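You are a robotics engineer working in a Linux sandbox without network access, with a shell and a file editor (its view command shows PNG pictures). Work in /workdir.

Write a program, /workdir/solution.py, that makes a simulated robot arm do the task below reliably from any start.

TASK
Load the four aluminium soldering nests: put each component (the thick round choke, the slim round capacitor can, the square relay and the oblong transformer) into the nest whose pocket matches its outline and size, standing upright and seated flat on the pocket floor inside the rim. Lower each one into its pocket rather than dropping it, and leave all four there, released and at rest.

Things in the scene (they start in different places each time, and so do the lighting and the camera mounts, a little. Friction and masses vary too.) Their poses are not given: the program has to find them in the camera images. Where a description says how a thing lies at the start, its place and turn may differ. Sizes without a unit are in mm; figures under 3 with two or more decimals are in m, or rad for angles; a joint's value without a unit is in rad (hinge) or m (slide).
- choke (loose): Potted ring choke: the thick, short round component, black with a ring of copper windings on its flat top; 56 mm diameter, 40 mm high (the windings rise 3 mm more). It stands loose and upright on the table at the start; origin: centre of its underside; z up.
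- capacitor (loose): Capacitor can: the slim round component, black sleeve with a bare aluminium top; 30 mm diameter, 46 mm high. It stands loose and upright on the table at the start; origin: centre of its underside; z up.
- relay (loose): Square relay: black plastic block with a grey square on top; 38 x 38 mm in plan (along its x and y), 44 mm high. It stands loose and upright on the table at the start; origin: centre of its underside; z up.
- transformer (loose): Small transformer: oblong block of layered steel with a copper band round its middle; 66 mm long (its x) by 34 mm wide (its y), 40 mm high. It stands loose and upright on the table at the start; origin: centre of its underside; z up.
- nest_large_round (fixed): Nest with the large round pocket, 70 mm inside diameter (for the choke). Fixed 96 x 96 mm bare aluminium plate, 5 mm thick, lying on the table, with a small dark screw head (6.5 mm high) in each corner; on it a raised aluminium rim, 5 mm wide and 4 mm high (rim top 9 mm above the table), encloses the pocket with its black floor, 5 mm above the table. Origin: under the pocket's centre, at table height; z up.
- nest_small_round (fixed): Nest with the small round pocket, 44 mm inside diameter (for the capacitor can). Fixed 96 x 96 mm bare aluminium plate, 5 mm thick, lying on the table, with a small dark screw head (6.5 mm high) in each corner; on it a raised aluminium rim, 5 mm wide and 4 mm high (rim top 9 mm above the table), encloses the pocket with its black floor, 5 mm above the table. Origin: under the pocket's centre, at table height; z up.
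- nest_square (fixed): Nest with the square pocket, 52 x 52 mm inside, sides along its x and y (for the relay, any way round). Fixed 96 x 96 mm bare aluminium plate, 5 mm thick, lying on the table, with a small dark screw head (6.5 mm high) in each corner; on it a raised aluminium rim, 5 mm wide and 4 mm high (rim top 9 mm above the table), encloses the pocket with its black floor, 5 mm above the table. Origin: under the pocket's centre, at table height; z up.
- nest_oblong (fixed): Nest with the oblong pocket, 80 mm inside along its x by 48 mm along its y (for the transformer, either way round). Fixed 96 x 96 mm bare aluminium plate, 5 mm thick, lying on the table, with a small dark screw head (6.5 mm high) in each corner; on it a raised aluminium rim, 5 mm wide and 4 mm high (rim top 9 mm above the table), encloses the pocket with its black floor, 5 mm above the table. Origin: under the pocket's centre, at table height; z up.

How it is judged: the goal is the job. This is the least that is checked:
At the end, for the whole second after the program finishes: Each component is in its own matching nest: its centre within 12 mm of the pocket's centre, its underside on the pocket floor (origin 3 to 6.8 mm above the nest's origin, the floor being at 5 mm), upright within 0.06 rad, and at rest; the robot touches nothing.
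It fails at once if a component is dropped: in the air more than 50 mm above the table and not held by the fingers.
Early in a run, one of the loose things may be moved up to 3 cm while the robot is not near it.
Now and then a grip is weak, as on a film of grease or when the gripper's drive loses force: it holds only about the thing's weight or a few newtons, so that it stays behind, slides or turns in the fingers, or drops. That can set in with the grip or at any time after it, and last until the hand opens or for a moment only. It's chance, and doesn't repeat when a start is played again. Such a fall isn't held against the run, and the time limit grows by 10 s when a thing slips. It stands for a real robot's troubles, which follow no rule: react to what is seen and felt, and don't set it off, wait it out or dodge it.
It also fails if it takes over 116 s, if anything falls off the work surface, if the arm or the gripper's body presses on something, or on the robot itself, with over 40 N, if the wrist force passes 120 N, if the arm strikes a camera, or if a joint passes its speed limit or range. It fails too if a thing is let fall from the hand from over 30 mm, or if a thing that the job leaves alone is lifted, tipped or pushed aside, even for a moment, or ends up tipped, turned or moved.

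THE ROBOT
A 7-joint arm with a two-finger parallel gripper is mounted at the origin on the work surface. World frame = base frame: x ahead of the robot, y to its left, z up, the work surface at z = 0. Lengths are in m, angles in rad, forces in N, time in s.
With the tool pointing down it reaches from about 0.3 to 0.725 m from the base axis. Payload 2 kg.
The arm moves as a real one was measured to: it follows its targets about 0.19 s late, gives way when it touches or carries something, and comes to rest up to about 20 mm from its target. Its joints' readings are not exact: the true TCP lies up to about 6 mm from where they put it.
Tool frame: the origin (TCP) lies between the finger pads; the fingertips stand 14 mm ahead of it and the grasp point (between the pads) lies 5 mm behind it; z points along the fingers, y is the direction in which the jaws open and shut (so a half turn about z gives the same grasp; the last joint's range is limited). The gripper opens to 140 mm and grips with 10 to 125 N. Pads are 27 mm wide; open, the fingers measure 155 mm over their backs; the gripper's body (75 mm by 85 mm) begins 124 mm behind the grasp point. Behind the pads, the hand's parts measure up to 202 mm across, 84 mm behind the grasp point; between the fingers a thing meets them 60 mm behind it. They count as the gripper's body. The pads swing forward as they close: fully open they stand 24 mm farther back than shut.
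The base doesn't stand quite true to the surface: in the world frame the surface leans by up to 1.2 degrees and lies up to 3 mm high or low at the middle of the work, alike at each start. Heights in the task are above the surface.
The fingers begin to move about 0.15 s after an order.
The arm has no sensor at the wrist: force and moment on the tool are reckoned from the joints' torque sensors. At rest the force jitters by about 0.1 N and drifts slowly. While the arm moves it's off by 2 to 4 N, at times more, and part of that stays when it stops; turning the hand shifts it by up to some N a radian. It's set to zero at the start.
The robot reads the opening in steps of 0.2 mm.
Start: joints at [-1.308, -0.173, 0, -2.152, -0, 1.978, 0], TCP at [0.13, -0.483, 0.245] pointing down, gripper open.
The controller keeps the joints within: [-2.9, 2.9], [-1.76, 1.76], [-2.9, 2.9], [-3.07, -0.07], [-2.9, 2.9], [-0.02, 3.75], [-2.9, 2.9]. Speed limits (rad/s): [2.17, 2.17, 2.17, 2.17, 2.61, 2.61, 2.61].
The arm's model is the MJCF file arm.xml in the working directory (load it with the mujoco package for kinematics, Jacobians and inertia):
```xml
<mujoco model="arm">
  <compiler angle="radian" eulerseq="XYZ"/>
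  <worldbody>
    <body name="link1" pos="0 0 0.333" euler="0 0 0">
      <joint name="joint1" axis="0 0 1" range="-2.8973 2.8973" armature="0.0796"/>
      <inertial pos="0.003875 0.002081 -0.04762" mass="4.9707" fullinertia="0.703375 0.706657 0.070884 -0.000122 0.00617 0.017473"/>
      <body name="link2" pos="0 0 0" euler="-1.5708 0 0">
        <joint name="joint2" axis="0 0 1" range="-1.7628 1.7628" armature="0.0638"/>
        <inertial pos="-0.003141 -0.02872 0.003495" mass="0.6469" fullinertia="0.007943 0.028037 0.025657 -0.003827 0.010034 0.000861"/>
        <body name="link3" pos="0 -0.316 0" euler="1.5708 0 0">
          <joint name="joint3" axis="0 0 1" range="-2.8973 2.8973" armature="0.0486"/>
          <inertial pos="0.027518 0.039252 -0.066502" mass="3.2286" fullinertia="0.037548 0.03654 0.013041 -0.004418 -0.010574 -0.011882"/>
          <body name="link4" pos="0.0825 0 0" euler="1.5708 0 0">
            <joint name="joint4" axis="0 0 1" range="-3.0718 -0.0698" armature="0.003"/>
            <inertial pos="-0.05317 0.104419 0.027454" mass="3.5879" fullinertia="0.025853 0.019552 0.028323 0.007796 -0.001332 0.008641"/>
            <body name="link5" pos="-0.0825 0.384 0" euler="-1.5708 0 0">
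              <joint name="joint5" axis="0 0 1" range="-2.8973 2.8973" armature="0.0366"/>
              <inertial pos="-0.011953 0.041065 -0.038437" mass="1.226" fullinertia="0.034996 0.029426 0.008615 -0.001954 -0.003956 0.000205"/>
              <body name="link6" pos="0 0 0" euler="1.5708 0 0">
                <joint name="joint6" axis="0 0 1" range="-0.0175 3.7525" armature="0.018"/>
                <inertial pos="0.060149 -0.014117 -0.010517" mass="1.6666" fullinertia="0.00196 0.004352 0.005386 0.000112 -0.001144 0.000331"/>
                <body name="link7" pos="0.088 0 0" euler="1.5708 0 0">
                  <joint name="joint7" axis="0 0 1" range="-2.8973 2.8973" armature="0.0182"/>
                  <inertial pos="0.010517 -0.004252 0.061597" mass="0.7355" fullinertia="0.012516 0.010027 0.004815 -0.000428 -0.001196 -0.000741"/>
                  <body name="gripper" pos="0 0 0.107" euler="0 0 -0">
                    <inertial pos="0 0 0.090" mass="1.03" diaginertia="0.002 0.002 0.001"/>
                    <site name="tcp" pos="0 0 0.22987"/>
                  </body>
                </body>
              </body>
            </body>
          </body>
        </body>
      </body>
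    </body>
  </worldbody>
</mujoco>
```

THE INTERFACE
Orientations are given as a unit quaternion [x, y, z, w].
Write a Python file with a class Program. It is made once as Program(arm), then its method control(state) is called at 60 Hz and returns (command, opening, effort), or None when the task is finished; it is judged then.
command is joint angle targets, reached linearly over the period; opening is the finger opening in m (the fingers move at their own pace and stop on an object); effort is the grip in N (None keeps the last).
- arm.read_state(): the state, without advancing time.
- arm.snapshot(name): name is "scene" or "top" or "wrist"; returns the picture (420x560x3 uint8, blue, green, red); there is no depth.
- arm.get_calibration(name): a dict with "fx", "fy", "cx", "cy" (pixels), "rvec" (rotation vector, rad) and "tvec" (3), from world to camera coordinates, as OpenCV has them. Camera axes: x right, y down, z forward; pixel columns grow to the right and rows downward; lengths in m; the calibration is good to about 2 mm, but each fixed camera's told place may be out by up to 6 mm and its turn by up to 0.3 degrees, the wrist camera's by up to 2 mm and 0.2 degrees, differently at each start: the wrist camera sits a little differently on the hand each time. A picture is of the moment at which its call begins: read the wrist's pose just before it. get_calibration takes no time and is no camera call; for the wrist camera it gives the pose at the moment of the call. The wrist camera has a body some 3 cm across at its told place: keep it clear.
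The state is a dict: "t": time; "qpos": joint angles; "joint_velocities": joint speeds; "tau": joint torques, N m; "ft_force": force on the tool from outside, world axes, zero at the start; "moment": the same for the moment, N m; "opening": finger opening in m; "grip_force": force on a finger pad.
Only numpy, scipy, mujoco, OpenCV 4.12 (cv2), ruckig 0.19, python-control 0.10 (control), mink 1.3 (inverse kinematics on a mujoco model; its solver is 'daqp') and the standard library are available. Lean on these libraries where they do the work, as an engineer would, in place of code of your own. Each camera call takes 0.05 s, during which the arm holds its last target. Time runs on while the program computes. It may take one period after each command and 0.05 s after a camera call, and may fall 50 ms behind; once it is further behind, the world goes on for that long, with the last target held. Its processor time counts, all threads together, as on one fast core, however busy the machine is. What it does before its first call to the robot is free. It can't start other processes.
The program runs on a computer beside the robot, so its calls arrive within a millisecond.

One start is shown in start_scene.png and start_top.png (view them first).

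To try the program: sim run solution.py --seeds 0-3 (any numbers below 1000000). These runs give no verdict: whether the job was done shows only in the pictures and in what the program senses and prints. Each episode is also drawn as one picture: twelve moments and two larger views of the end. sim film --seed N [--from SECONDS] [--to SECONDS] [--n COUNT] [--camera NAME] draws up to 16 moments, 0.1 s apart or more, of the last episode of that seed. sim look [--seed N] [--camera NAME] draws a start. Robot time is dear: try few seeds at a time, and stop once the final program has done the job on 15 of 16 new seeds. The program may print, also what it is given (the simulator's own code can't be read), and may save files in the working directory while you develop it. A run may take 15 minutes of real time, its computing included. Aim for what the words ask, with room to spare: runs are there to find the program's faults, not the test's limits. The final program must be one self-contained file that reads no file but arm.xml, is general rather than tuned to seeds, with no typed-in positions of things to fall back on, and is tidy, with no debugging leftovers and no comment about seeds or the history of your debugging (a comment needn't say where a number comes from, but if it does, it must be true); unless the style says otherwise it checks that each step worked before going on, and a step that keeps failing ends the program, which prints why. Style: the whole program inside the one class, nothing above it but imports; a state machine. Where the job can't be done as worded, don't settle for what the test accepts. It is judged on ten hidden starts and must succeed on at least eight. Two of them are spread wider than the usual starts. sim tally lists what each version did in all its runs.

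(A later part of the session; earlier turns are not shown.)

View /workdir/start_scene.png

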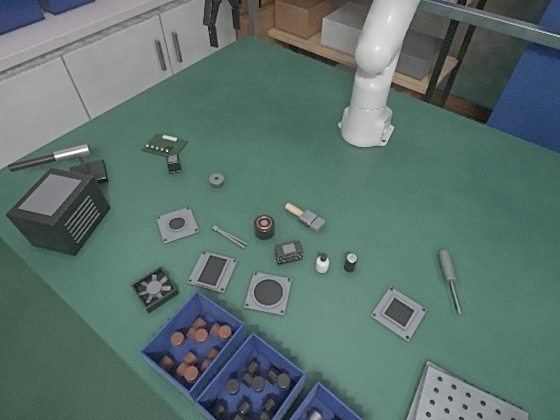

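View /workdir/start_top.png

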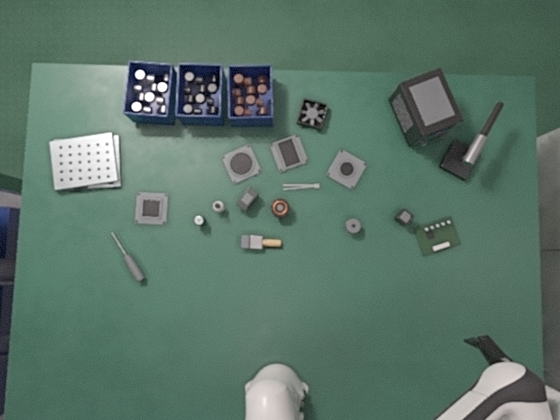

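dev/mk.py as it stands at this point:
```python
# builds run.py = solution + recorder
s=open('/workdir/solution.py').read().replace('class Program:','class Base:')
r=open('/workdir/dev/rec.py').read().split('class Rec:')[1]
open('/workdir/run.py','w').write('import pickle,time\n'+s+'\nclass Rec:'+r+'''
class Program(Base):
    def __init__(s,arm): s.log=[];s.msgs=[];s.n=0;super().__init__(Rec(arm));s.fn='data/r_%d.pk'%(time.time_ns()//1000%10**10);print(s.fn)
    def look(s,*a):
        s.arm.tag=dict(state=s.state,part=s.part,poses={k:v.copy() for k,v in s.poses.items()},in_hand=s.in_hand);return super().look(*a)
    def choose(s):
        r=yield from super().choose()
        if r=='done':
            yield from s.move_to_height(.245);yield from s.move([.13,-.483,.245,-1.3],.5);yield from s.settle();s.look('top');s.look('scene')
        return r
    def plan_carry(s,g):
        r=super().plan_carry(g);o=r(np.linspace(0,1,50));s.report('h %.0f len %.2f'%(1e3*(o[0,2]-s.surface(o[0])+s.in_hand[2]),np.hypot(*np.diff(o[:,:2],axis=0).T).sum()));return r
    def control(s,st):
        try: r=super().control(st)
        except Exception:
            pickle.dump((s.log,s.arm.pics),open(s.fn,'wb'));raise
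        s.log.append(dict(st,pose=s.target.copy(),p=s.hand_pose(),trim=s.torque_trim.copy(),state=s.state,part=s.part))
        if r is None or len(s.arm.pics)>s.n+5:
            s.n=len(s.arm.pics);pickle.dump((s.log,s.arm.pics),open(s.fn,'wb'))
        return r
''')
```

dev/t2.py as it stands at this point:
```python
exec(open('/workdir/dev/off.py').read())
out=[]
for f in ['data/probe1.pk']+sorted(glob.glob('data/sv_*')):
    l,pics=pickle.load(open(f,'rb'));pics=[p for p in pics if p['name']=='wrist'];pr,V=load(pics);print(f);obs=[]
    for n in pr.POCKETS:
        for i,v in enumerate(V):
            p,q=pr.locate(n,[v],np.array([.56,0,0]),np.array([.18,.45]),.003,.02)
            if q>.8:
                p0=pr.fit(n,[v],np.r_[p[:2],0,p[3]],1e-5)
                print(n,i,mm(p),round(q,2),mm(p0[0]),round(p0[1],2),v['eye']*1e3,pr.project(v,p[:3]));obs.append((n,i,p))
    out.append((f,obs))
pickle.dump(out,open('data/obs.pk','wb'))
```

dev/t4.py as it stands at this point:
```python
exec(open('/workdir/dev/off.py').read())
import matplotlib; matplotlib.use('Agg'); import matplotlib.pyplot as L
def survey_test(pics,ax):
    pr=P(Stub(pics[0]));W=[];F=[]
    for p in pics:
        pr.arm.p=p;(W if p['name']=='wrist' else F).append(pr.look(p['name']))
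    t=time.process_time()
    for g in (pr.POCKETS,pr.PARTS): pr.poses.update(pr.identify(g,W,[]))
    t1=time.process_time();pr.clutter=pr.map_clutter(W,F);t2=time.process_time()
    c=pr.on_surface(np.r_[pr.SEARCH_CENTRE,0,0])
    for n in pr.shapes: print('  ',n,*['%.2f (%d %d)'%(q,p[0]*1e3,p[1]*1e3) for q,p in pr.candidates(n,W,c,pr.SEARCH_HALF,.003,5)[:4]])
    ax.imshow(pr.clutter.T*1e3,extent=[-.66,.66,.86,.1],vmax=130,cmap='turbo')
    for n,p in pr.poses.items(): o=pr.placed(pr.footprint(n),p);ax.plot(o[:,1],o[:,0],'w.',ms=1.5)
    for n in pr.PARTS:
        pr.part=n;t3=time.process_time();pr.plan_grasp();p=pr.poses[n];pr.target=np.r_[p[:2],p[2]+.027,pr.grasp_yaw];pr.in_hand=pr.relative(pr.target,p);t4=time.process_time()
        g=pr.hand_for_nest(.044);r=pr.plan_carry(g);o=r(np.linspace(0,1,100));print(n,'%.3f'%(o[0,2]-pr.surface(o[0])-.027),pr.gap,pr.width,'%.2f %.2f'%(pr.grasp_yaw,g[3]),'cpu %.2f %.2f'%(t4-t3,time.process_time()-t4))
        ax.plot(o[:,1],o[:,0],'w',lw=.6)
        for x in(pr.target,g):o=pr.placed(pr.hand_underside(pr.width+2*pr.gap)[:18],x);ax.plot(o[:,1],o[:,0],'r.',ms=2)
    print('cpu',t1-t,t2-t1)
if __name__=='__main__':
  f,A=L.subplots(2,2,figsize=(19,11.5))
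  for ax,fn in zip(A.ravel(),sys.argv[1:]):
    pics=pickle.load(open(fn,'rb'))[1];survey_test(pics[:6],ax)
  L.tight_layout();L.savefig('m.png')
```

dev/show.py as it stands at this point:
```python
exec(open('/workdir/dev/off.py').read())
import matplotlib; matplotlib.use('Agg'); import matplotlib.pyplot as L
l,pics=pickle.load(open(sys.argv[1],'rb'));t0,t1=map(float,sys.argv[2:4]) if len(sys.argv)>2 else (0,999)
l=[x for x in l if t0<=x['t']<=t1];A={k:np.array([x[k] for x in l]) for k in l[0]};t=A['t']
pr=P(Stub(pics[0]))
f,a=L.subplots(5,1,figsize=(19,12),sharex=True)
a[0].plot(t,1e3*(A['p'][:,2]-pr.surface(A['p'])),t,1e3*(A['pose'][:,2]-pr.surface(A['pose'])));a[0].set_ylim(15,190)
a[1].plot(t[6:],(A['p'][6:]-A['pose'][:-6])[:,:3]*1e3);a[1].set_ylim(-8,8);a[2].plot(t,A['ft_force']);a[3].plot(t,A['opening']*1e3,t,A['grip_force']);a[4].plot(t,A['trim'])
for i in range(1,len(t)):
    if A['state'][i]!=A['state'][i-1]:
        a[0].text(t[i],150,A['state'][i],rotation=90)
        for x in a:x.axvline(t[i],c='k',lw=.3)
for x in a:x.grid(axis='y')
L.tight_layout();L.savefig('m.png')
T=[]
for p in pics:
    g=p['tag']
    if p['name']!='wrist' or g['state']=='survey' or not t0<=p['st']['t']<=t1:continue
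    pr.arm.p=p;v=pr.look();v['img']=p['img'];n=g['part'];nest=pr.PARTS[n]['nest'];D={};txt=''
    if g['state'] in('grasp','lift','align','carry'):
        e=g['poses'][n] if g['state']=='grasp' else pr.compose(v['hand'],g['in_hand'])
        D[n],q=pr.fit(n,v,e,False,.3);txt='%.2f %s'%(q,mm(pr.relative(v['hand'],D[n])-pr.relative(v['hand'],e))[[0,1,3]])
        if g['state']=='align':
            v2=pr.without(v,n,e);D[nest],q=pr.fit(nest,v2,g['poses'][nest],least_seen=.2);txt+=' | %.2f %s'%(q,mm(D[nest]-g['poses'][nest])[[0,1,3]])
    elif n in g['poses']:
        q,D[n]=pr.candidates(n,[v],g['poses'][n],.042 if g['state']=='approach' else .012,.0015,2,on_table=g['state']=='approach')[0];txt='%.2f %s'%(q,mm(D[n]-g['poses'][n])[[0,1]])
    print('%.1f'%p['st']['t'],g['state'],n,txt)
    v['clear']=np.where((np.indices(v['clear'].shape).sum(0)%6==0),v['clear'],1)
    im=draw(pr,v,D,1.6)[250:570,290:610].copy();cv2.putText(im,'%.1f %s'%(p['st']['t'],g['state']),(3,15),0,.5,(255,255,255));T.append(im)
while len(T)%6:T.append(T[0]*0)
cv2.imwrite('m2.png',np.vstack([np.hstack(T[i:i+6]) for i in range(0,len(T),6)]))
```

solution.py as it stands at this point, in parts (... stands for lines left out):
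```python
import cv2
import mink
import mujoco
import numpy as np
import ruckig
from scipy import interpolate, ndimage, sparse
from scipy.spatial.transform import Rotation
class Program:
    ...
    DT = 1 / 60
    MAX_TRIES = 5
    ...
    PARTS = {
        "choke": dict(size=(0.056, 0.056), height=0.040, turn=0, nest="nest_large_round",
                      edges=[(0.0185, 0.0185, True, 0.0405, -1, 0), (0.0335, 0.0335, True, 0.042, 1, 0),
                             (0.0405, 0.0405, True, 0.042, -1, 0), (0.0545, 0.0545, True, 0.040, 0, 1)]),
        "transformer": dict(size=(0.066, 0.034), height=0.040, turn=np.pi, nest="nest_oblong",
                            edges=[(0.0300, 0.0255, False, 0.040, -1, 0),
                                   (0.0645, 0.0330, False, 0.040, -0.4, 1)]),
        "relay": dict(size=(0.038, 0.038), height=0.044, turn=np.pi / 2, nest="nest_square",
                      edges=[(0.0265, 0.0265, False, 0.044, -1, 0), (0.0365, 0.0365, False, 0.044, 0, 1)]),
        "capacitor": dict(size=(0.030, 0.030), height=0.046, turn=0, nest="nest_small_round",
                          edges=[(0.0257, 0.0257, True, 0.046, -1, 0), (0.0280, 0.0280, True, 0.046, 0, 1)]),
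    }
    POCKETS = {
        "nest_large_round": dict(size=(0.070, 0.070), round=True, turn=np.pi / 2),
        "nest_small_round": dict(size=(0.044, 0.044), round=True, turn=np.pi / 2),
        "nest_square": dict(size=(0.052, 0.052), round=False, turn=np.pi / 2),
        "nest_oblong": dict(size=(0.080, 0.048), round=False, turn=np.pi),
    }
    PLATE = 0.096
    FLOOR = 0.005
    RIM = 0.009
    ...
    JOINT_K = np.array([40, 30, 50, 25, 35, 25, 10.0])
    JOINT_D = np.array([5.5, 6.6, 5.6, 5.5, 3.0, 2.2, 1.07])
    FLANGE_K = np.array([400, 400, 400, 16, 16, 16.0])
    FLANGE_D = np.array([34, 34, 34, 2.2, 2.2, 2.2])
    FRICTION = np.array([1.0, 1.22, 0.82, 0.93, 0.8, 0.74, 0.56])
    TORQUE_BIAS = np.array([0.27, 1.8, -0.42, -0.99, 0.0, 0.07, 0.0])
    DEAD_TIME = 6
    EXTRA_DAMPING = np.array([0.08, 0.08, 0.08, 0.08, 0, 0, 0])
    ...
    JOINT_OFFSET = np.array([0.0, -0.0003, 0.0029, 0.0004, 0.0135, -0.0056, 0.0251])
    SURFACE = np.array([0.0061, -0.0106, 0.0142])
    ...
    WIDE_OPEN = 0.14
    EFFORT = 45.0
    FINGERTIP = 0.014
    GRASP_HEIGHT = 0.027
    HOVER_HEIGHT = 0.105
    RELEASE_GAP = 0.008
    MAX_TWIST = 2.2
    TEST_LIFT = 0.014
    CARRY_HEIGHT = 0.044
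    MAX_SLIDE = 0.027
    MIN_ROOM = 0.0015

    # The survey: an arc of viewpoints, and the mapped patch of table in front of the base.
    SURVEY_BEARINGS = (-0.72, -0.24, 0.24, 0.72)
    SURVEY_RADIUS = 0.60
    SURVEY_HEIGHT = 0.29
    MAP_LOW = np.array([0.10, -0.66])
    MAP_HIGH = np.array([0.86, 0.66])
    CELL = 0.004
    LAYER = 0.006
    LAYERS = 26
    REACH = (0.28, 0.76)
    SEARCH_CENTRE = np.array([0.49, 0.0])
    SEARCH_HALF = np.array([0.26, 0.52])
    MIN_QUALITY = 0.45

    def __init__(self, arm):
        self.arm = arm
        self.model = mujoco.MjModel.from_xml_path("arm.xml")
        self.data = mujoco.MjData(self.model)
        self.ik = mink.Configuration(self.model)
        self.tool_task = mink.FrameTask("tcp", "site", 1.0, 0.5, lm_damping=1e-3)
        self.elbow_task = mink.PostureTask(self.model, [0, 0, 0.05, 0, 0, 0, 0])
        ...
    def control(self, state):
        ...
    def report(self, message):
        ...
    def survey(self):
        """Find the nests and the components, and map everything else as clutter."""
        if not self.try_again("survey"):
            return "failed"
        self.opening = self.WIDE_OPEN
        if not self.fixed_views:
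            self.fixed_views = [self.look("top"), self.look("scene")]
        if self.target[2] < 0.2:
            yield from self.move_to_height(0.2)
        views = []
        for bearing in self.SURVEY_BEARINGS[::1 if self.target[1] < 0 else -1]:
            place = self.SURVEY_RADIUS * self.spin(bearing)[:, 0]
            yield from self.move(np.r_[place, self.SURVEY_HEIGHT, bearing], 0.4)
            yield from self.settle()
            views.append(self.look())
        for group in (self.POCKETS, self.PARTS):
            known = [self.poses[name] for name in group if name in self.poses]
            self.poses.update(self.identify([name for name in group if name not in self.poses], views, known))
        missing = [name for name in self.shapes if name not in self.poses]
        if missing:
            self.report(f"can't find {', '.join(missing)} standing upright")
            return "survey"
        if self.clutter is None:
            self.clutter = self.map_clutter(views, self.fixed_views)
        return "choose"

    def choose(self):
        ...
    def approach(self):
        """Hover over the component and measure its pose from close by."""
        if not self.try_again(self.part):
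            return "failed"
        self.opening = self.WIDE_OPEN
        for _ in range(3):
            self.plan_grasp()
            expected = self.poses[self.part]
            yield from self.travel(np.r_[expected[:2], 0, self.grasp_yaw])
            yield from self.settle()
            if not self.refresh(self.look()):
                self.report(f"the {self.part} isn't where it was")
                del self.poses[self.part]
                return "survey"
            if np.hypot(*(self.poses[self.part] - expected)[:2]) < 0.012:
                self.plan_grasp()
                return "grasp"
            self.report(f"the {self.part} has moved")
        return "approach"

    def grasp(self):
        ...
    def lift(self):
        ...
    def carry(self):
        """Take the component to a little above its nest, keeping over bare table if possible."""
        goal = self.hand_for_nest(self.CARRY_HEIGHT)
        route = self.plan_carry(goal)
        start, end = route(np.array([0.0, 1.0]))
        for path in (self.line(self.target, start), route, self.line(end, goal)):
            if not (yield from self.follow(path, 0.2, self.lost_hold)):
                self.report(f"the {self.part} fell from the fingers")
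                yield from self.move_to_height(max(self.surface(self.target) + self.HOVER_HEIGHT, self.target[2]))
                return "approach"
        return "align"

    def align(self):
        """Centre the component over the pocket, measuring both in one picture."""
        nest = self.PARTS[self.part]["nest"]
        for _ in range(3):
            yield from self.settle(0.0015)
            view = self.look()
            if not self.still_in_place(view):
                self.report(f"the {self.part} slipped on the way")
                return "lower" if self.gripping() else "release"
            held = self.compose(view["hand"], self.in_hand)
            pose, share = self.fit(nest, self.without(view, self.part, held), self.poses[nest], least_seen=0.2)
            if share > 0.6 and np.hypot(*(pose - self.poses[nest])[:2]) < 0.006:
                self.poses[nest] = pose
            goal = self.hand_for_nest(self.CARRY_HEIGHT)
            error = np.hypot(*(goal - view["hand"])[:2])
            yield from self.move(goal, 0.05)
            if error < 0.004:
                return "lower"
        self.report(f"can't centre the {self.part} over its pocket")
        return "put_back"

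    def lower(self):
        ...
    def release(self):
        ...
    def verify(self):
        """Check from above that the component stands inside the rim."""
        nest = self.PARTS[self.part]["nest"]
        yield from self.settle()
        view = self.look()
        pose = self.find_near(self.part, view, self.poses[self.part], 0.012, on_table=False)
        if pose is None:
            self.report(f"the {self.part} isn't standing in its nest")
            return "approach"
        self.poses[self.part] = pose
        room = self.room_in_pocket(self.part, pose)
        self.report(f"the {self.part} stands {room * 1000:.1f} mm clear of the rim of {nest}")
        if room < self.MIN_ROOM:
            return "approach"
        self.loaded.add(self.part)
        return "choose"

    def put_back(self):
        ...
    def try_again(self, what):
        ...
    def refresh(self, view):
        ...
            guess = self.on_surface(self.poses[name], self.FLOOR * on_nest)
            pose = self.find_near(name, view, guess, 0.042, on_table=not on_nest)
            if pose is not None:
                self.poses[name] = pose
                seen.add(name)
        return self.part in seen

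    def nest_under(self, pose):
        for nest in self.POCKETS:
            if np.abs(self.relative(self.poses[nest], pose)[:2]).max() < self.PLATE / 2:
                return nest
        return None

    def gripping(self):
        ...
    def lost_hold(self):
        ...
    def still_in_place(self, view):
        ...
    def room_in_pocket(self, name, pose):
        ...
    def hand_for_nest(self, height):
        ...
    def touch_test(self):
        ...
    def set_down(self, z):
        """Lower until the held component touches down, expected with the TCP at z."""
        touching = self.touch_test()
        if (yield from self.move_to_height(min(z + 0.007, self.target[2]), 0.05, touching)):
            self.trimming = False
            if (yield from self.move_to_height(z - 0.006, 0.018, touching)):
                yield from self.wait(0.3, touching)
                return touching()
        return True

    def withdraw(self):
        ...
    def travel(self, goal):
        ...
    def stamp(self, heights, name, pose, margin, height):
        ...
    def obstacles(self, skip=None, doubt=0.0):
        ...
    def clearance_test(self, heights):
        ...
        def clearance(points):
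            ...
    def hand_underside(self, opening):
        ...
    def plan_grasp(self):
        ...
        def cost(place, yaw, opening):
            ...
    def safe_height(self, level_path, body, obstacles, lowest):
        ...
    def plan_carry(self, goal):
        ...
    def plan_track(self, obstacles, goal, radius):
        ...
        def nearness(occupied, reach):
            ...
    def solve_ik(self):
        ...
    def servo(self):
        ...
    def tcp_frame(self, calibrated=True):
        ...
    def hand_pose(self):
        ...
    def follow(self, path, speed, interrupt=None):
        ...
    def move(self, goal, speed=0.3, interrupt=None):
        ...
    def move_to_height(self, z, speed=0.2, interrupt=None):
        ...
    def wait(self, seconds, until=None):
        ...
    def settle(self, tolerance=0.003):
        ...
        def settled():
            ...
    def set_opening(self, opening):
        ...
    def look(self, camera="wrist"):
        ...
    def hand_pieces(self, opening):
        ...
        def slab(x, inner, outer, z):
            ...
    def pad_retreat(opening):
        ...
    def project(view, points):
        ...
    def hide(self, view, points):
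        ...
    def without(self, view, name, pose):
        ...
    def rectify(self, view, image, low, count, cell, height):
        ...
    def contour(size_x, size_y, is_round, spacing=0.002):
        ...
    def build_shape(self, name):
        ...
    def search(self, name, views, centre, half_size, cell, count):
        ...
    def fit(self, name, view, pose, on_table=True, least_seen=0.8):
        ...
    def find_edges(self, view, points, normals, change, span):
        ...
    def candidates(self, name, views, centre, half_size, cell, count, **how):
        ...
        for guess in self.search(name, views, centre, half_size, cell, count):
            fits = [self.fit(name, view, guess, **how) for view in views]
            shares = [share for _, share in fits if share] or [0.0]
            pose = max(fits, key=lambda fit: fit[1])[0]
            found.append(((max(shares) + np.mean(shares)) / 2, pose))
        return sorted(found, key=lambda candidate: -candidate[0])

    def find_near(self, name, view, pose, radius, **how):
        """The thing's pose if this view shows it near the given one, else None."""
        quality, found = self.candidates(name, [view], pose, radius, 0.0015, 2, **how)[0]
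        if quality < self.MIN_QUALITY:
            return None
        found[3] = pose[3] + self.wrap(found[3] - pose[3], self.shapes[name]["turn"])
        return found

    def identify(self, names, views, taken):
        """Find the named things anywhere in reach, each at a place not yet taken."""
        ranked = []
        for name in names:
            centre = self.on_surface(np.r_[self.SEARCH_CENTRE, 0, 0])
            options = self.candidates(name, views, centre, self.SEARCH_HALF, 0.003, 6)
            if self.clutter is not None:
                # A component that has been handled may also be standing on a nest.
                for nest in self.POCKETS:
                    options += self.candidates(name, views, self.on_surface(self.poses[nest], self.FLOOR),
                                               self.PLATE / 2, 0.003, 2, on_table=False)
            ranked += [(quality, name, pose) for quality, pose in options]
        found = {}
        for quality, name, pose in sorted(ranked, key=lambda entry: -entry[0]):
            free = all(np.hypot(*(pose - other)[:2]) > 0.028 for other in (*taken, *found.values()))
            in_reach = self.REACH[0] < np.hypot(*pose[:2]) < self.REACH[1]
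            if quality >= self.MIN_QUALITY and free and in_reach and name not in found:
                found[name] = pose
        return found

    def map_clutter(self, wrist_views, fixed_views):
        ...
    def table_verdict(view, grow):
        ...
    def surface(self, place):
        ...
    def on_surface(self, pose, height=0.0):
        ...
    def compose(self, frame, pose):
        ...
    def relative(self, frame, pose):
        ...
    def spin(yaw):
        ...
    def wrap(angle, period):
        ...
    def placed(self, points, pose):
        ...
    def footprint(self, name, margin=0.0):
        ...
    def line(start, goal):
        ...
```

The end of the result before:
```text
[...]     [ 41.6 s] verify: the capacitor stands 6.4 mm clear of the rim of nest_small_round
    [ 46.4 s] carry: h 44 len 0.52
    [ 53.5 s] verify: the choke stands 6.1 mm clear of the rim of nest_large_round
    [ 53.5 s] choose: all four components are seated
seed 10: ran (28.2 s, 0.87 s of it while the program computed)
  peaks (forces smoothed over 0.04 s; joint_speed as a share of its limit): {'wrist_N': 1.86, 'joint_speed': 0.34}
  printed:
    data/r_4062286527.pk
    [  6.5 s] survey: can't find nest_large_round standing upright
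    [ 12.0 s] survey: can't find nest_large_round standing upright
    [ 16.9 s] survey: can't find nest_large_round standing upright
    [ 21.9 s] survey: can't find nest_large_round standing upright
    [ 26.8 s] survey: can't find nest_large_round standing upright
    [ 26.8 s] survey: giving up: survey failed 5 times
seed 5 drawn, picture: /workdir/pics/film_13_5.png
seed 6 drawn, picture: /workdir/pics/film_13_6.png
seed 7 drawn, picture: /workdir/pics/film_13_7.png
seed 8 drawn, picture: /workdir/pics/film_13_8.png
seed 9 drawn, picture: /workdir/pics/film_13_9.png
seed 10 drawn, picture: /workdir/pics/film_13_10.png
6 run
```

```bash
cd /workdir; cat > dev/t5.py <<'E'
exec(open('/workdir/dev/off.py').read())
rows=[]
for f in sys.argv[1:]:
    l,pics=pickle.load(open(f,'rb'));pr,V=load([p for p in pics if p['name']=='wrist'][:4]);print(f)
    c=pr.on_surface(np.r_[pr.SEARCH_CENTRE,0,0])
    for n in pr.POCKETS:
        print('  ',n,*['%.2f (%d %d)'%(q,p[0]*1e3,p[1]*1e3) for q,p in pr.candidates(n,V,c,pr.SEARCH_HALF,.003,6)])
    rows.append(np.hstack([draw(pr,v,pr.identify(pr.POCKETS,V,[]))[:340,30:530] for v in V]))
cv2.imwrite('m.png',np.vstack(rows))
E
python dev/t5.py data/r_4029664604.pk data/r_4029478286.pk data/r_4029779996.pk data/r_4062286527.pk
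```

View /workdir/m.png

```text
data/r_4029664604.pk
   nest_large_round 0.99 (487 -216) 0.70 (648 -93) 0.68 (644 144) 0.37 (657 -98) 0.36 (635 144) 0.00 (637 313)
   nest_small_round 0.75 (643 143) 0.73 (488 -216) 0.71 (649 -93) 0.39 (636 144) 0.00 (641 313) 0.00 (629 310)
   nest_square 0.98 (649 -93) 0.71 (487 -216) 0.66 (644 143) 0.39 (631 144) 0.38 (657 142) 0.00 (637 313)
   nest_oblong 0.99 (643 144) 0.74 (648 -93) 0.64 (488 -216) 0.53 (643 -105) 0.48 (629 144) 0.00 (637 313)
data/r_4029478286.pk
   nest_large_round 0.73 (543 -346) 0.68 (648 -192) 0.61 (597 196) 0.45 (689 22) 0.38 (656 -189) 0.00 (698 19)
   nest_small_round 0.97 (597 196) 0.76 (648 -192) 0.73 (543 -345) 0.43 (597 188) 0.40 (590 195) 0.00 (695 19)
   nest_square 1.00 (543 -346) 0.65 (648 -192) 0.63 (598 195) 0.37 (660 -186) 0.37 (635 -196) 0.00 (695 19)
   nest_oblong 0.98 (648 -191) 0.76 (542 -346) 0.61 (696 19) 0.58 (598 195) 0.52 (634 -196) 0.47 (557 -347)
data/r_4029779996.pk
   nest_large_round 0.96 (663 5) 0.74 (464 -387) 0.69 (602 339) 0.63 (629 -190) 0.35 (655 8) 0.33 (614 -184)
   nest_small_round 0.99 (629 -190) 0.75 (601 339) 0.73 (464 -387) 0.67 (663 5) 0.45 (631 -181) 0.42 (621 -186)
   nest_square 1.00 (464 -387) 0.64 (628 -189) 0.64 (601 339) 0.64 (663 5) 0.56 (464 -379) 0.42 (589 341)
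   nest_oblong 0.67 (464 -387) 0.60 (628 -189) 0.59 (663 5) 0.49 (478 -388) 0.45 (465 -373) 0.00 (602 337)
data/r_4062286527.pk
   nest_large_round 0.71 (702 125) 0.66 (573 -279) 0.63 (468 275) 0.36 (584 -278) 0.35 (702 -21) 0.00 (710 -19)
   nest_small_round 1.00 (468 275) 0.76 (573 -279) 0.72 (701 124) 0.68 (710 -18) 0.40 (470 285) 0.38 (698 -23)
   nest_square 0.98 (701 124) 0.66 (468 275) 0.64 (573 -279) 0.37 (586 -278) 0.36 (561 -281) 0.00 (707 -19)
   nest_oblong 0.95 (573 -279) 0.73 (702 125) 0.60 (468 275) 0.57 (702 109) 0.52 (687 122) 0.00 (707 -19)
```

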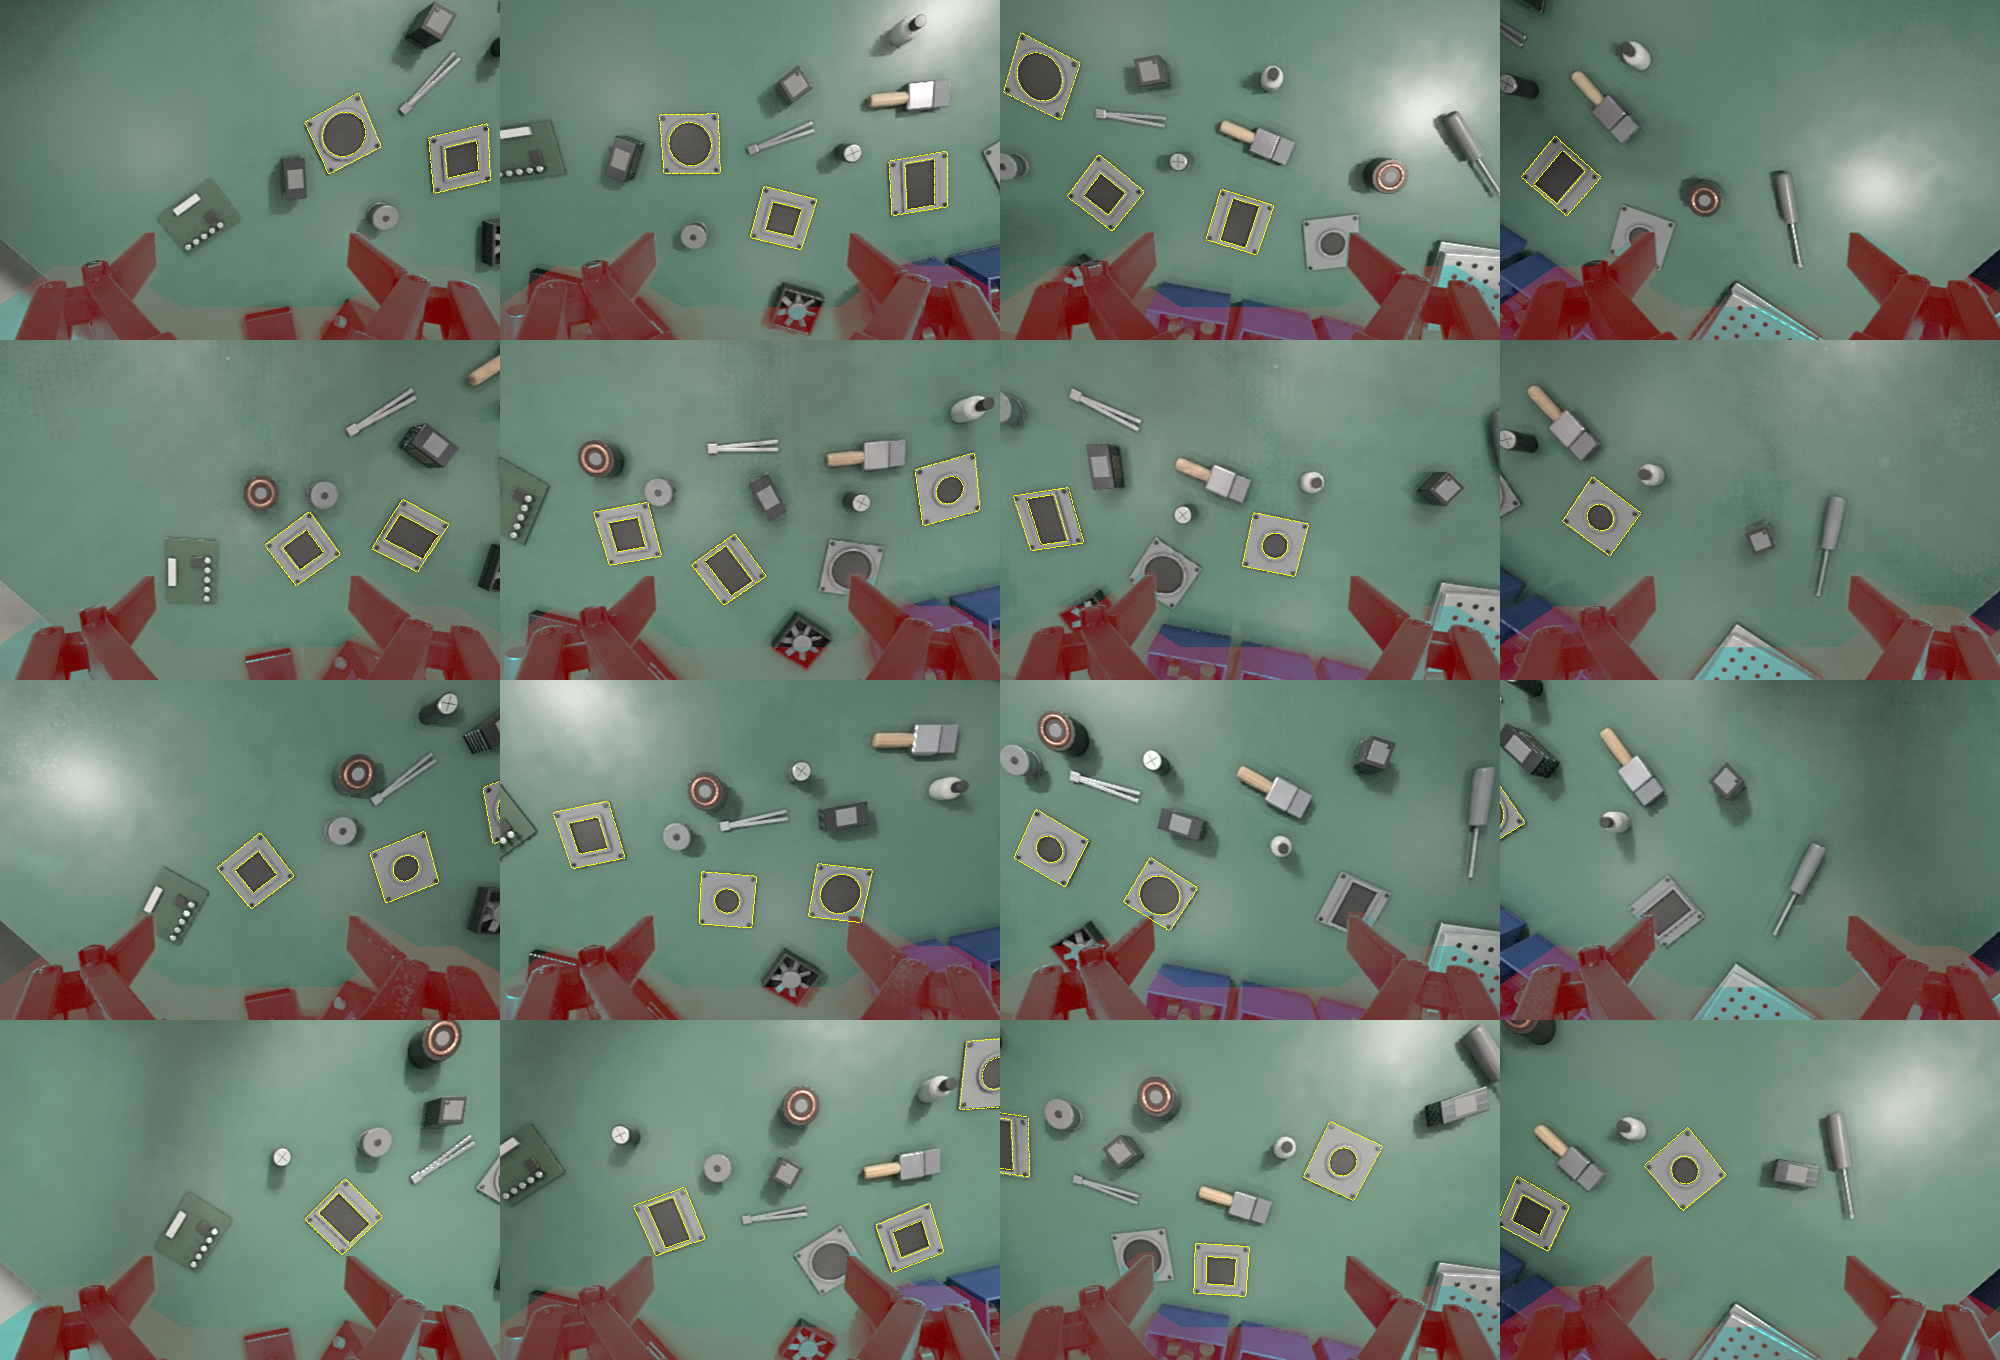

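```bash
cd /workdir; python - <<'E'
exec(open('dev/ed.py').read())
between('    # The survey: an arc','    SURVEY_HEIGHT','''    # The survey: viewpoints as (bearing, radius), and the mapped patch of table.
    VIEWPOINTS = ((-0.85, 0.53), (-0.52, 0.66), (-0.26, 0.53), (0.0, 0.67), (0.26, 0.53), (0.52, 0.66),
                  (0.85, 0.53))
''')
rep('''        for bearing in self.SURVEY_BEARINGS[::1 if self.target[1] < 0 else -1]:
            place = self.SURVEY_RADIUS * self.spin(bearing)[:, 0]
''','''        for bearing, radius in self.VIEWPOINTS[::1 if self.target[1] < 0 else -1]:
            # A repeat looks from slightly different places, past other fingers and glare.
            bearing += 0.08 * self.wrap(self.tries["survey"] - 1, 3)
            place = radius * self.spin(bearing)[:, 0]
''')
save()
E
sed -i 's/pics\[:6\]/pics[:9]/' dev/t4.py; sed -i "s/if p\['name'\]!='wrist' or/if p['name']!='wrist' or g['state']=='choose' or/" dev/show.py; python dev/show.py data/r_4029478286.pk
```

View /workdir/m.png

View /workdir/m2.png

```text
14.2 approach choke 0.76 [-17.5  -9.6]
15.5 approach choke 0.69 [-0.1 -0. ]
17.9 grasp choke 0.77 [ 0.1  0.1 -0. ]
18.5 lift choke 0.77 [-0. -0.  0.]
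23.2 align choke 0.71 [-0.  -0.3  0. ] | 0.36 [-0.2 -0.6  0.9]
26.2 verify choke 0.88 [ 2.7 -1. ]
27.3 approach capacitor 1.00 [ 0.6 -0.4]
29.8 grasp capacitor 0.95 [0.4 0.  0. ]
30.5 lift capacitor 0.95 [-0.  0.  0.]
32.5 align capacitor 0.95 [ 0.  0. -0.] | 0.84 [-0.2 -0.5  0.2]
35.9 verify capacitor 1.00 [-0.2 -0.4]
37.5 approach relay 0.95 [ 0.2 -0.1]
40.0 grasp relay 0.97 [1.2 0.  0.3]
40.6 lift relay 0.97 [0.1 0.  0.1]
46.4 align relay 1.00 [-0.1  0.1 -0.1] | 0.79 [-0.4  0.4  0.3]
49.9 verify relay 0.98 [-0.9 -0.2]
51.4 approach transformer 0.89 [-0.   0.6]
53.9 grasp transformer 0.79 [0.3 0.5 0.8]
54.5 lift transformer 0.77 [-0.1 -0.2  0.2]
56.4 align transformer 0.75 [ 0.1 -0.3  0. ] | 0.84 [-0.4 -1.2 -0.5]
60.0 verify transformer 0.74 [ 0.5 -0.9]
```

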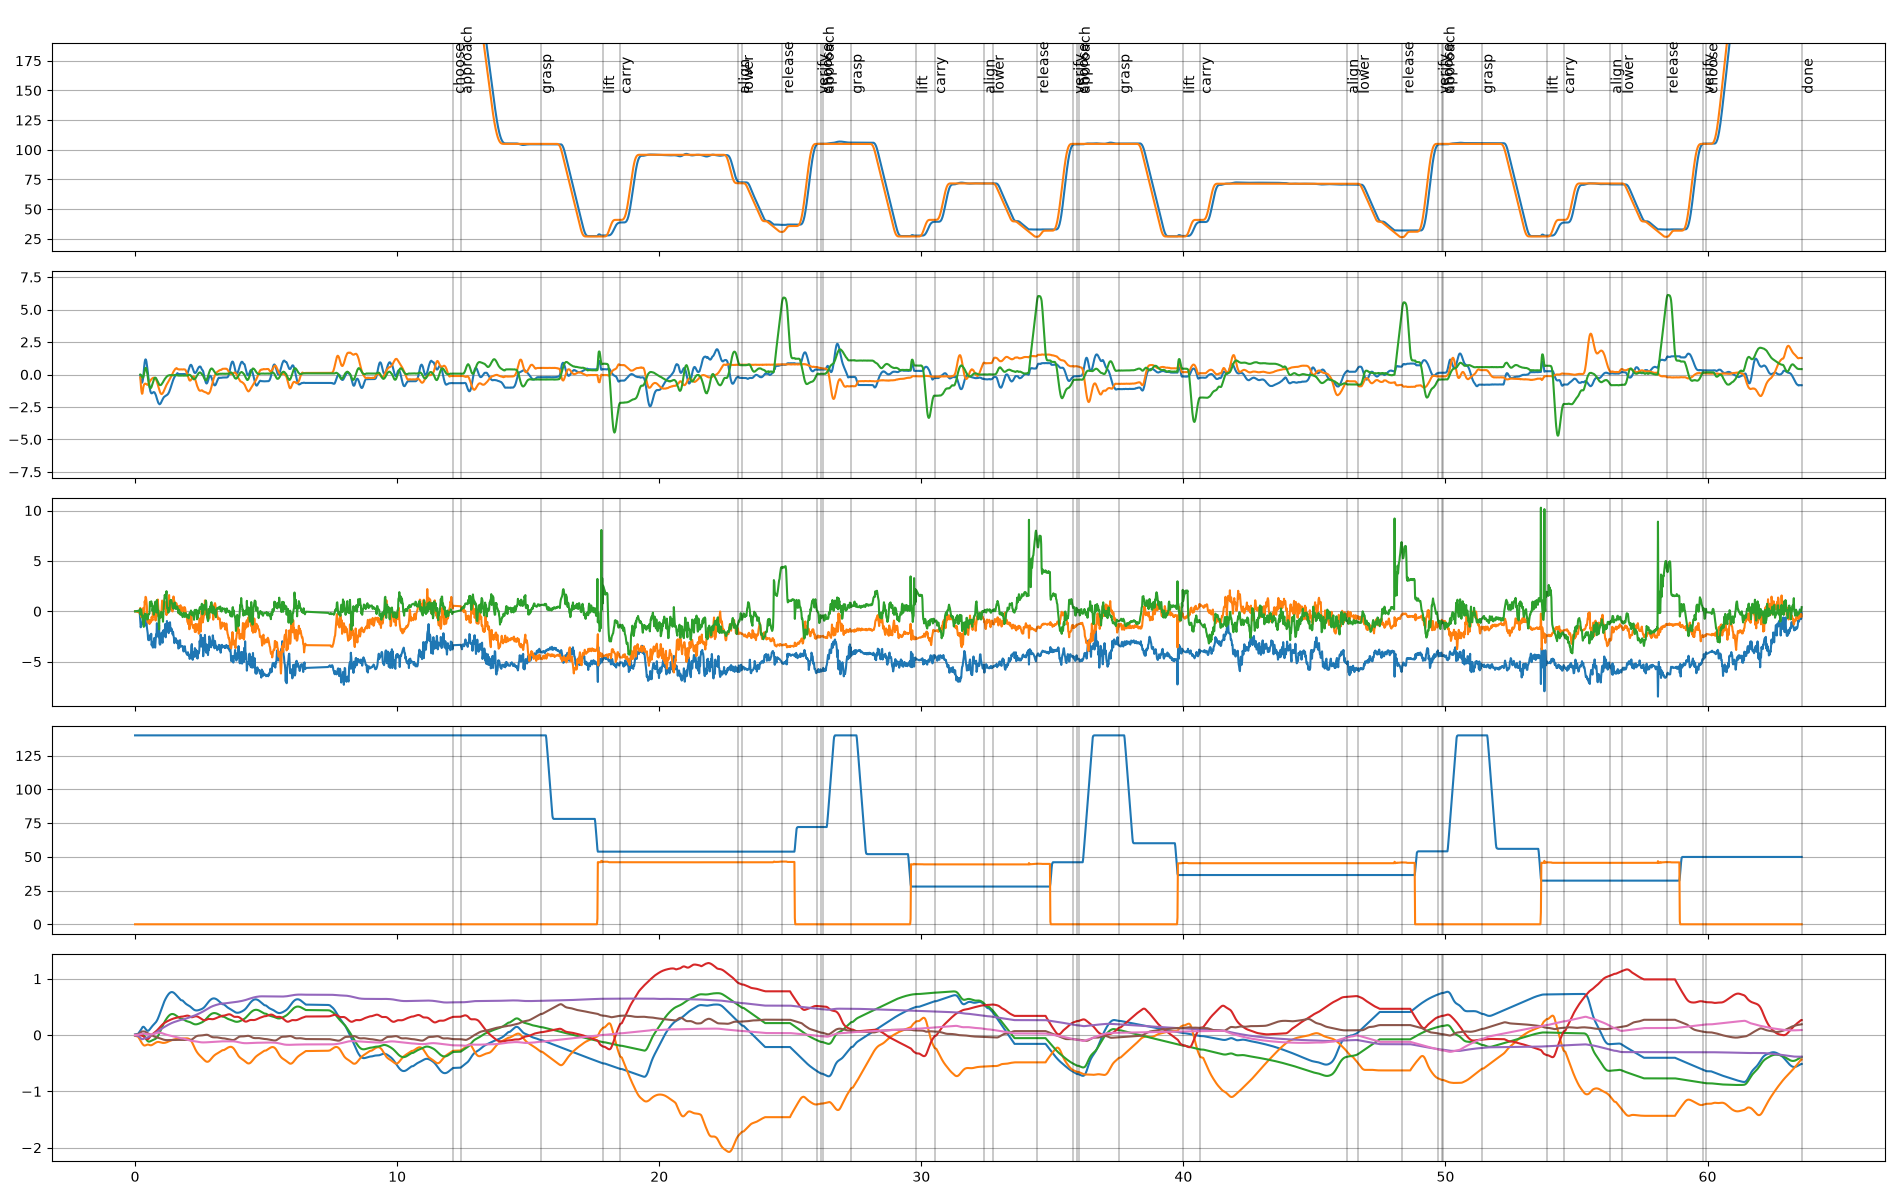

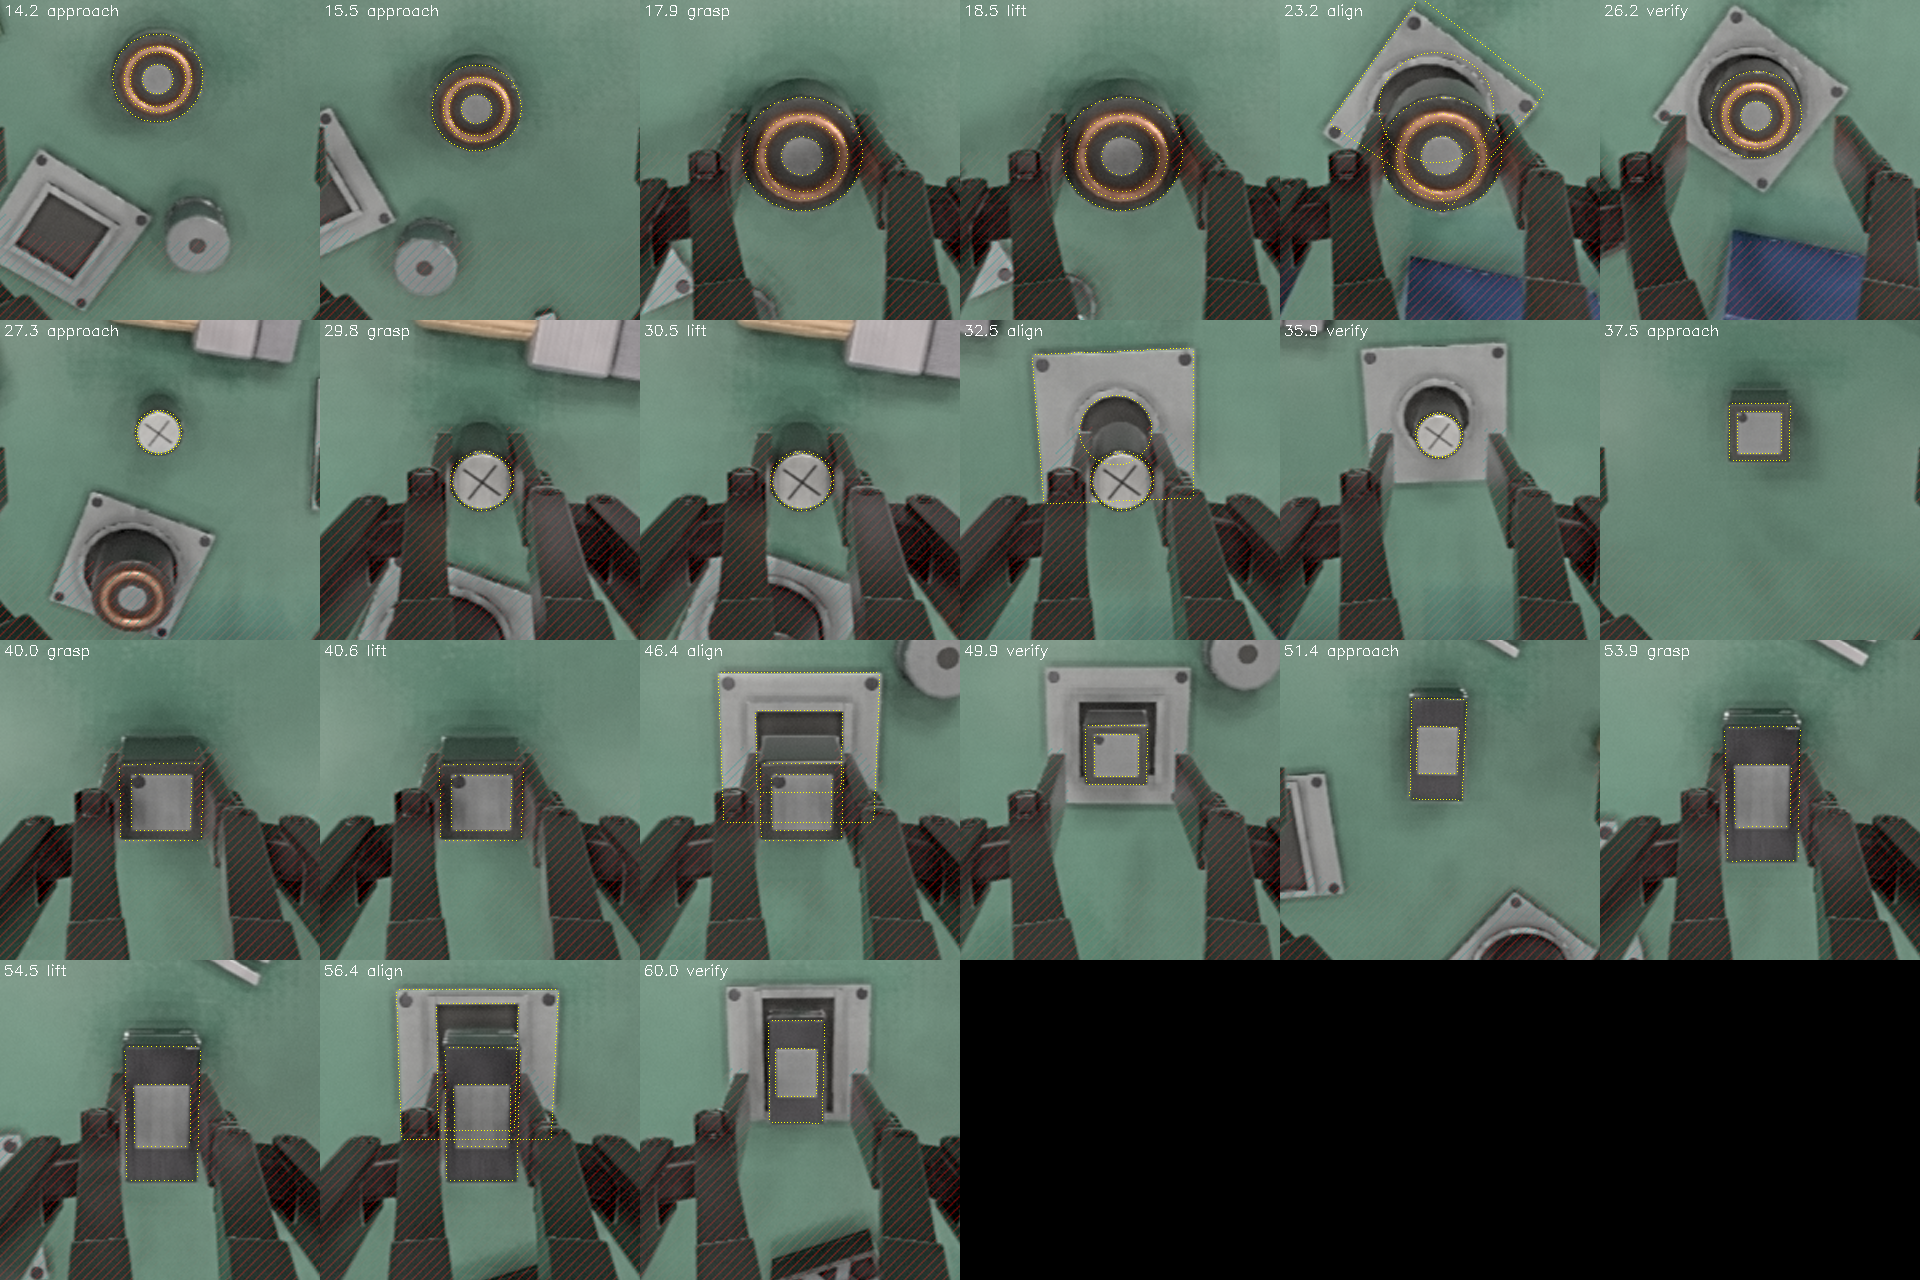

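```bash
cd /workdir; python - <<'E'
exec(open('dev/ed.py').read())
rep('''    MIN_QUALITY = 0.45
''','''    MIN_QUALITY = 0.45
    MIN_NEST_QUALITY = 0.8
''')
rep('''            known = [self.poses[name] for name in group if name in self.poses]
            self.poses.update(self.identify([name for name in group if name not in self.poses], views, known))
''','''            wanted = [name for name in group if name not in self.poses or self.clutter is None]
            known = [self.poses[name] for name in group if name not in wanted]
            self.poses.update(self.identify(wanted, views, known))
''')
rep('''            if quality >= self.MIN_QUALITY and free''','''            needed = self.MIN_NEST_QUALITY if name in self.POCKETS else self.MIN_QUALITY
            if quality >= needed and free''')
rep('''        nest = self.PARTS[self.part]["nest"]
        for _ in range(3):''','''        for _ in range(3):''')
between('            held = self.compose(view["hand"], self.in_hand)\n            pose, share','            goal = self.hand_for_nest','''            self.remeasure_nest(view, self.compose(view["hand"], self.in_hand))
''')
rep('''        self.poses[self.part] = pose
        room =''','''        self.poses[self.part] = pose
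        self.remeasure_nest(view, pose)
        room =''')
rep('''    def nest_under(''','''    def remeasure_nest(self, view, part_pose):
        """Refine the nest's pose on what the component and the fingers leave in sight of it."""
        nest = self.PARTS[self.part]["nest"]
        pose = self.find_near(nest, self.without(view, self.part, part_pose), self.poses[nest], 0.012,
                              needed=0.65, least_seen=0.25)
        if pose is None:
            self.report(f"no clear close view of {nest}; going by its last measurement")
        else:
            self.poses[nest] = pose

    def nest_under(''')
rep('def find_near(self, name, view, pose, radius, **how):','def find_near(self, name, view, pose, radius, needed=MIN_QUALITY, **how):')
rep('''        if quality < self.MIN_QUALITY:
            return None''','''        if quality < needed:
            return None''')
rep('z - 0.006, 0.018','z - 0.007, 0.018')
save()
E
python dev/mk.py; sim run run.py --seeds 10-15
```

```text
seed 10: ran (70.27 s, 3.1 s of it while the program computed)
  peaks (forces smoothed over 0.04 s; joint_speed as a share of its limit): {'wrist_N': 9.27, 'joint_speed': 0.65}
  printed:
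    data/r_4208209063.pk
    [ 16.9 s] carry: h 44 len 0.93
    [ 26.5 s] verify: the transformer stands 4.5 mm clear of the rim of nest_oblong
    [ 31.5 s] carry: h 44 len 0.65
    [ 39.5 s] verify: the capacitor stands 5.2 mm clear of the rim of nest_small_round
    [ 44.4 s] carry: h 44 len 1.01
    [ 54.1 s] verify: the choke stands 5.6 mm clear of the rim of nest_large_round
    [ 58.8 s] carry: h 44 len 0.27
    [ 64.8 s] verify: the relay stands 5.8 mm clear of the rim of nest_square
    [ 64.8 s] choose: all four components are seated
seed 11: ran (65.07 s, 2.57 s of it while the program computed)
  peaks (forces smoothed over 0.04 s; joint_speed as a share of its limit): {'wrist_N': 8.12, 'joint_speed': 0.61}
  printed:
    data/r_4208723909.pk
    [ 16.1 s] carry: h 44 len 0.25
    [ 22.3 s] verify: the transformer stands 5.4 mm clear of the rim of nest_oblong
    [ 27.7 s] carry: h 44 len 0.45
    [ 34.9 s] verify: the relay stands 5.6 mm clear of the rim of nest_square
    [ 39.5 s] carry: h 44 len 0.44
    [ 46.5 s] verify: the capacitor stands 6.1 mm clear of the rim of nest_small_round
    [ 52.2 s] carry: h 44 len 0.62
    [ 60.1 s] verify: the choke stands 5.6 mm clear of the rim of nest_large_round
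    [ 60.1 s] choose: all four components are seated
seed 12: ran (65.22 s, 2.65 s of it while the program computed)
  peaks (forces smoothed over 0.04 s; joint_speed as a share of its limit): {'wrist_N': 8.84, 'joint_speed': 0.69}
  printed:
    data/r_4208218894.pk
    [ 15.7 s] carry: h 44 len 0.65
    [ 23.7 s] verify: the relay stands 6.7 mm clear of the rim of nest_square
    [ 28.4 s] carry: h 44 len 0.31
    [ 35.1 s] verify: the transformer stands 4.7 mm clear of the rim of nest_oblong
    [ 40.4 s] carry: h 44 len 0.34
    [ 46.8 s] verify: the capacitor stands 5.5 mm clear of the rim of nest_small_round
    [ 51.5 s] carry: h 44 len 0.70
    [ 59.8 s] verify: the choke stands 6.4 mm clear of the rim of nest_large_round
    [ 59.8 s] choose: all four components are seated
seed 13: ran (63.02 s, 3.18 s of it while the program computed)
  peaks (forces smoothed over 0.04 s; joint_speed as a share of its limit): {'wrist_N': 8.15, 'joint_speed': 0.61}
  printed:
    data/r_4208348166.pk
    [ 16.8 s] carry: h 44 len 0.26
    [ 23.0 s] verify: the transformer stands 5.9 mm clear of the rim of nest_oblong
    [ 28.1 s] carry: h 44 len 0.39
    [ 34.9 s] verify: the capacitor stands 6.5 mm clear of the rim of nest_small_round
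    [ 39.5 s] carry: h 44 len 0.41
    [ 42.8 s] align: no clear close view of nest_square; going by its last measurement
    [ 46.1 s] verify: the relay stands 6.4 mm clear of the rim of nest_square
    [ 50.8 s] carry: h 44 len 0.25
    [ 57.6 s] verify: the choke stands 6.4 mm clear of the rim of nest_large_round
    [ 57.6 s] choose: all four components are seated
seed 14: ran (77.07 s, 2.22 s of it while the program computed)
  peaks (forces smoothed over 0.04 s; joint_speed as a share of its limit): {'wrist_N': 9.12, 'joint_speed': 0.67}
  printed:
    data/r_4291231634.pk
    [ 15.5 s] carry: h 44 len 0.77
    [ 24.1 s] verify: the transformer stands 6.2 mm clear of the rim of nest_oblong
    [ 28.9 s] carry: h 44 len 1.12
    [ 39.4 s] verify: the capacitor stands 5.0 mm clear of the rim of nest_small_round
    [ 44.4 s] lift: the relay slipped on lifting
    [ 49.5 s] grasp: no proper grip on the relay (opening 0.0365 m)
    [ 54.5 s] carry: h 44 len 0.27
    [ 60.5 s] verify: the relay stands 6.4 mm clear of the rim of nest_square
    [ 65.2 s] carry: h 44 len 0.36
    [ 71.6 s] verify: the choke stands 6.2 mm clear of the rim of nest_large_round
    [ 71.6 s] choose: all four components are seated
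seed 15: ran (68.56 s, 3.39 s of it while the program computed)
  peaks (forces smoothed over 0.04 s; joint_speed as a share of its limit): {'wrist_N': 8.97, 'joint_speed': 0.58}
  printed:
    data/r_4293693496.pk
    [ 17.2 s] carry: h 44 len 0.15
    [ 23.0 s] verify: the transformer stands 5.4 mm clear of the rim of nest_oblong
    [ 28.1 s] carry: h 44 len 0.42
    [ 35.0 s] verify: the choke stands 5.7 mm clear of the rim of nest_large_round
    [ 40.1 s] carry: h 44 len 0.25
    [ 46.2 s] verify: the capacitor stands 5.9 mm clear of the rim of nest_small_round
    [ 51.5 s] lift: the relay slipped on lifting
    [ 57.3 s] carry: h 44 len 0.21
    [ 63.4 s] verify: the relay stands 5.6 mm clear of the rim of nest_square
    [ 63.4 s] choose: all four components are seated
seed 10 drawn, picture: /workdir/pics/film_19_10.png
seed 11 drawn, picture: /workdir/pics/film_19_11.png
seed 12 drawn, picture: /workdir/pics/film_19_12.png
seed 13 drawn, picture: /workdir/pics/film_19_13.png
seed 14 drawn, picture: /workdir/pics/film_19_14.png
seed 15 drawn, picture: /workdir/pics/film_19_15.png
6 run
```

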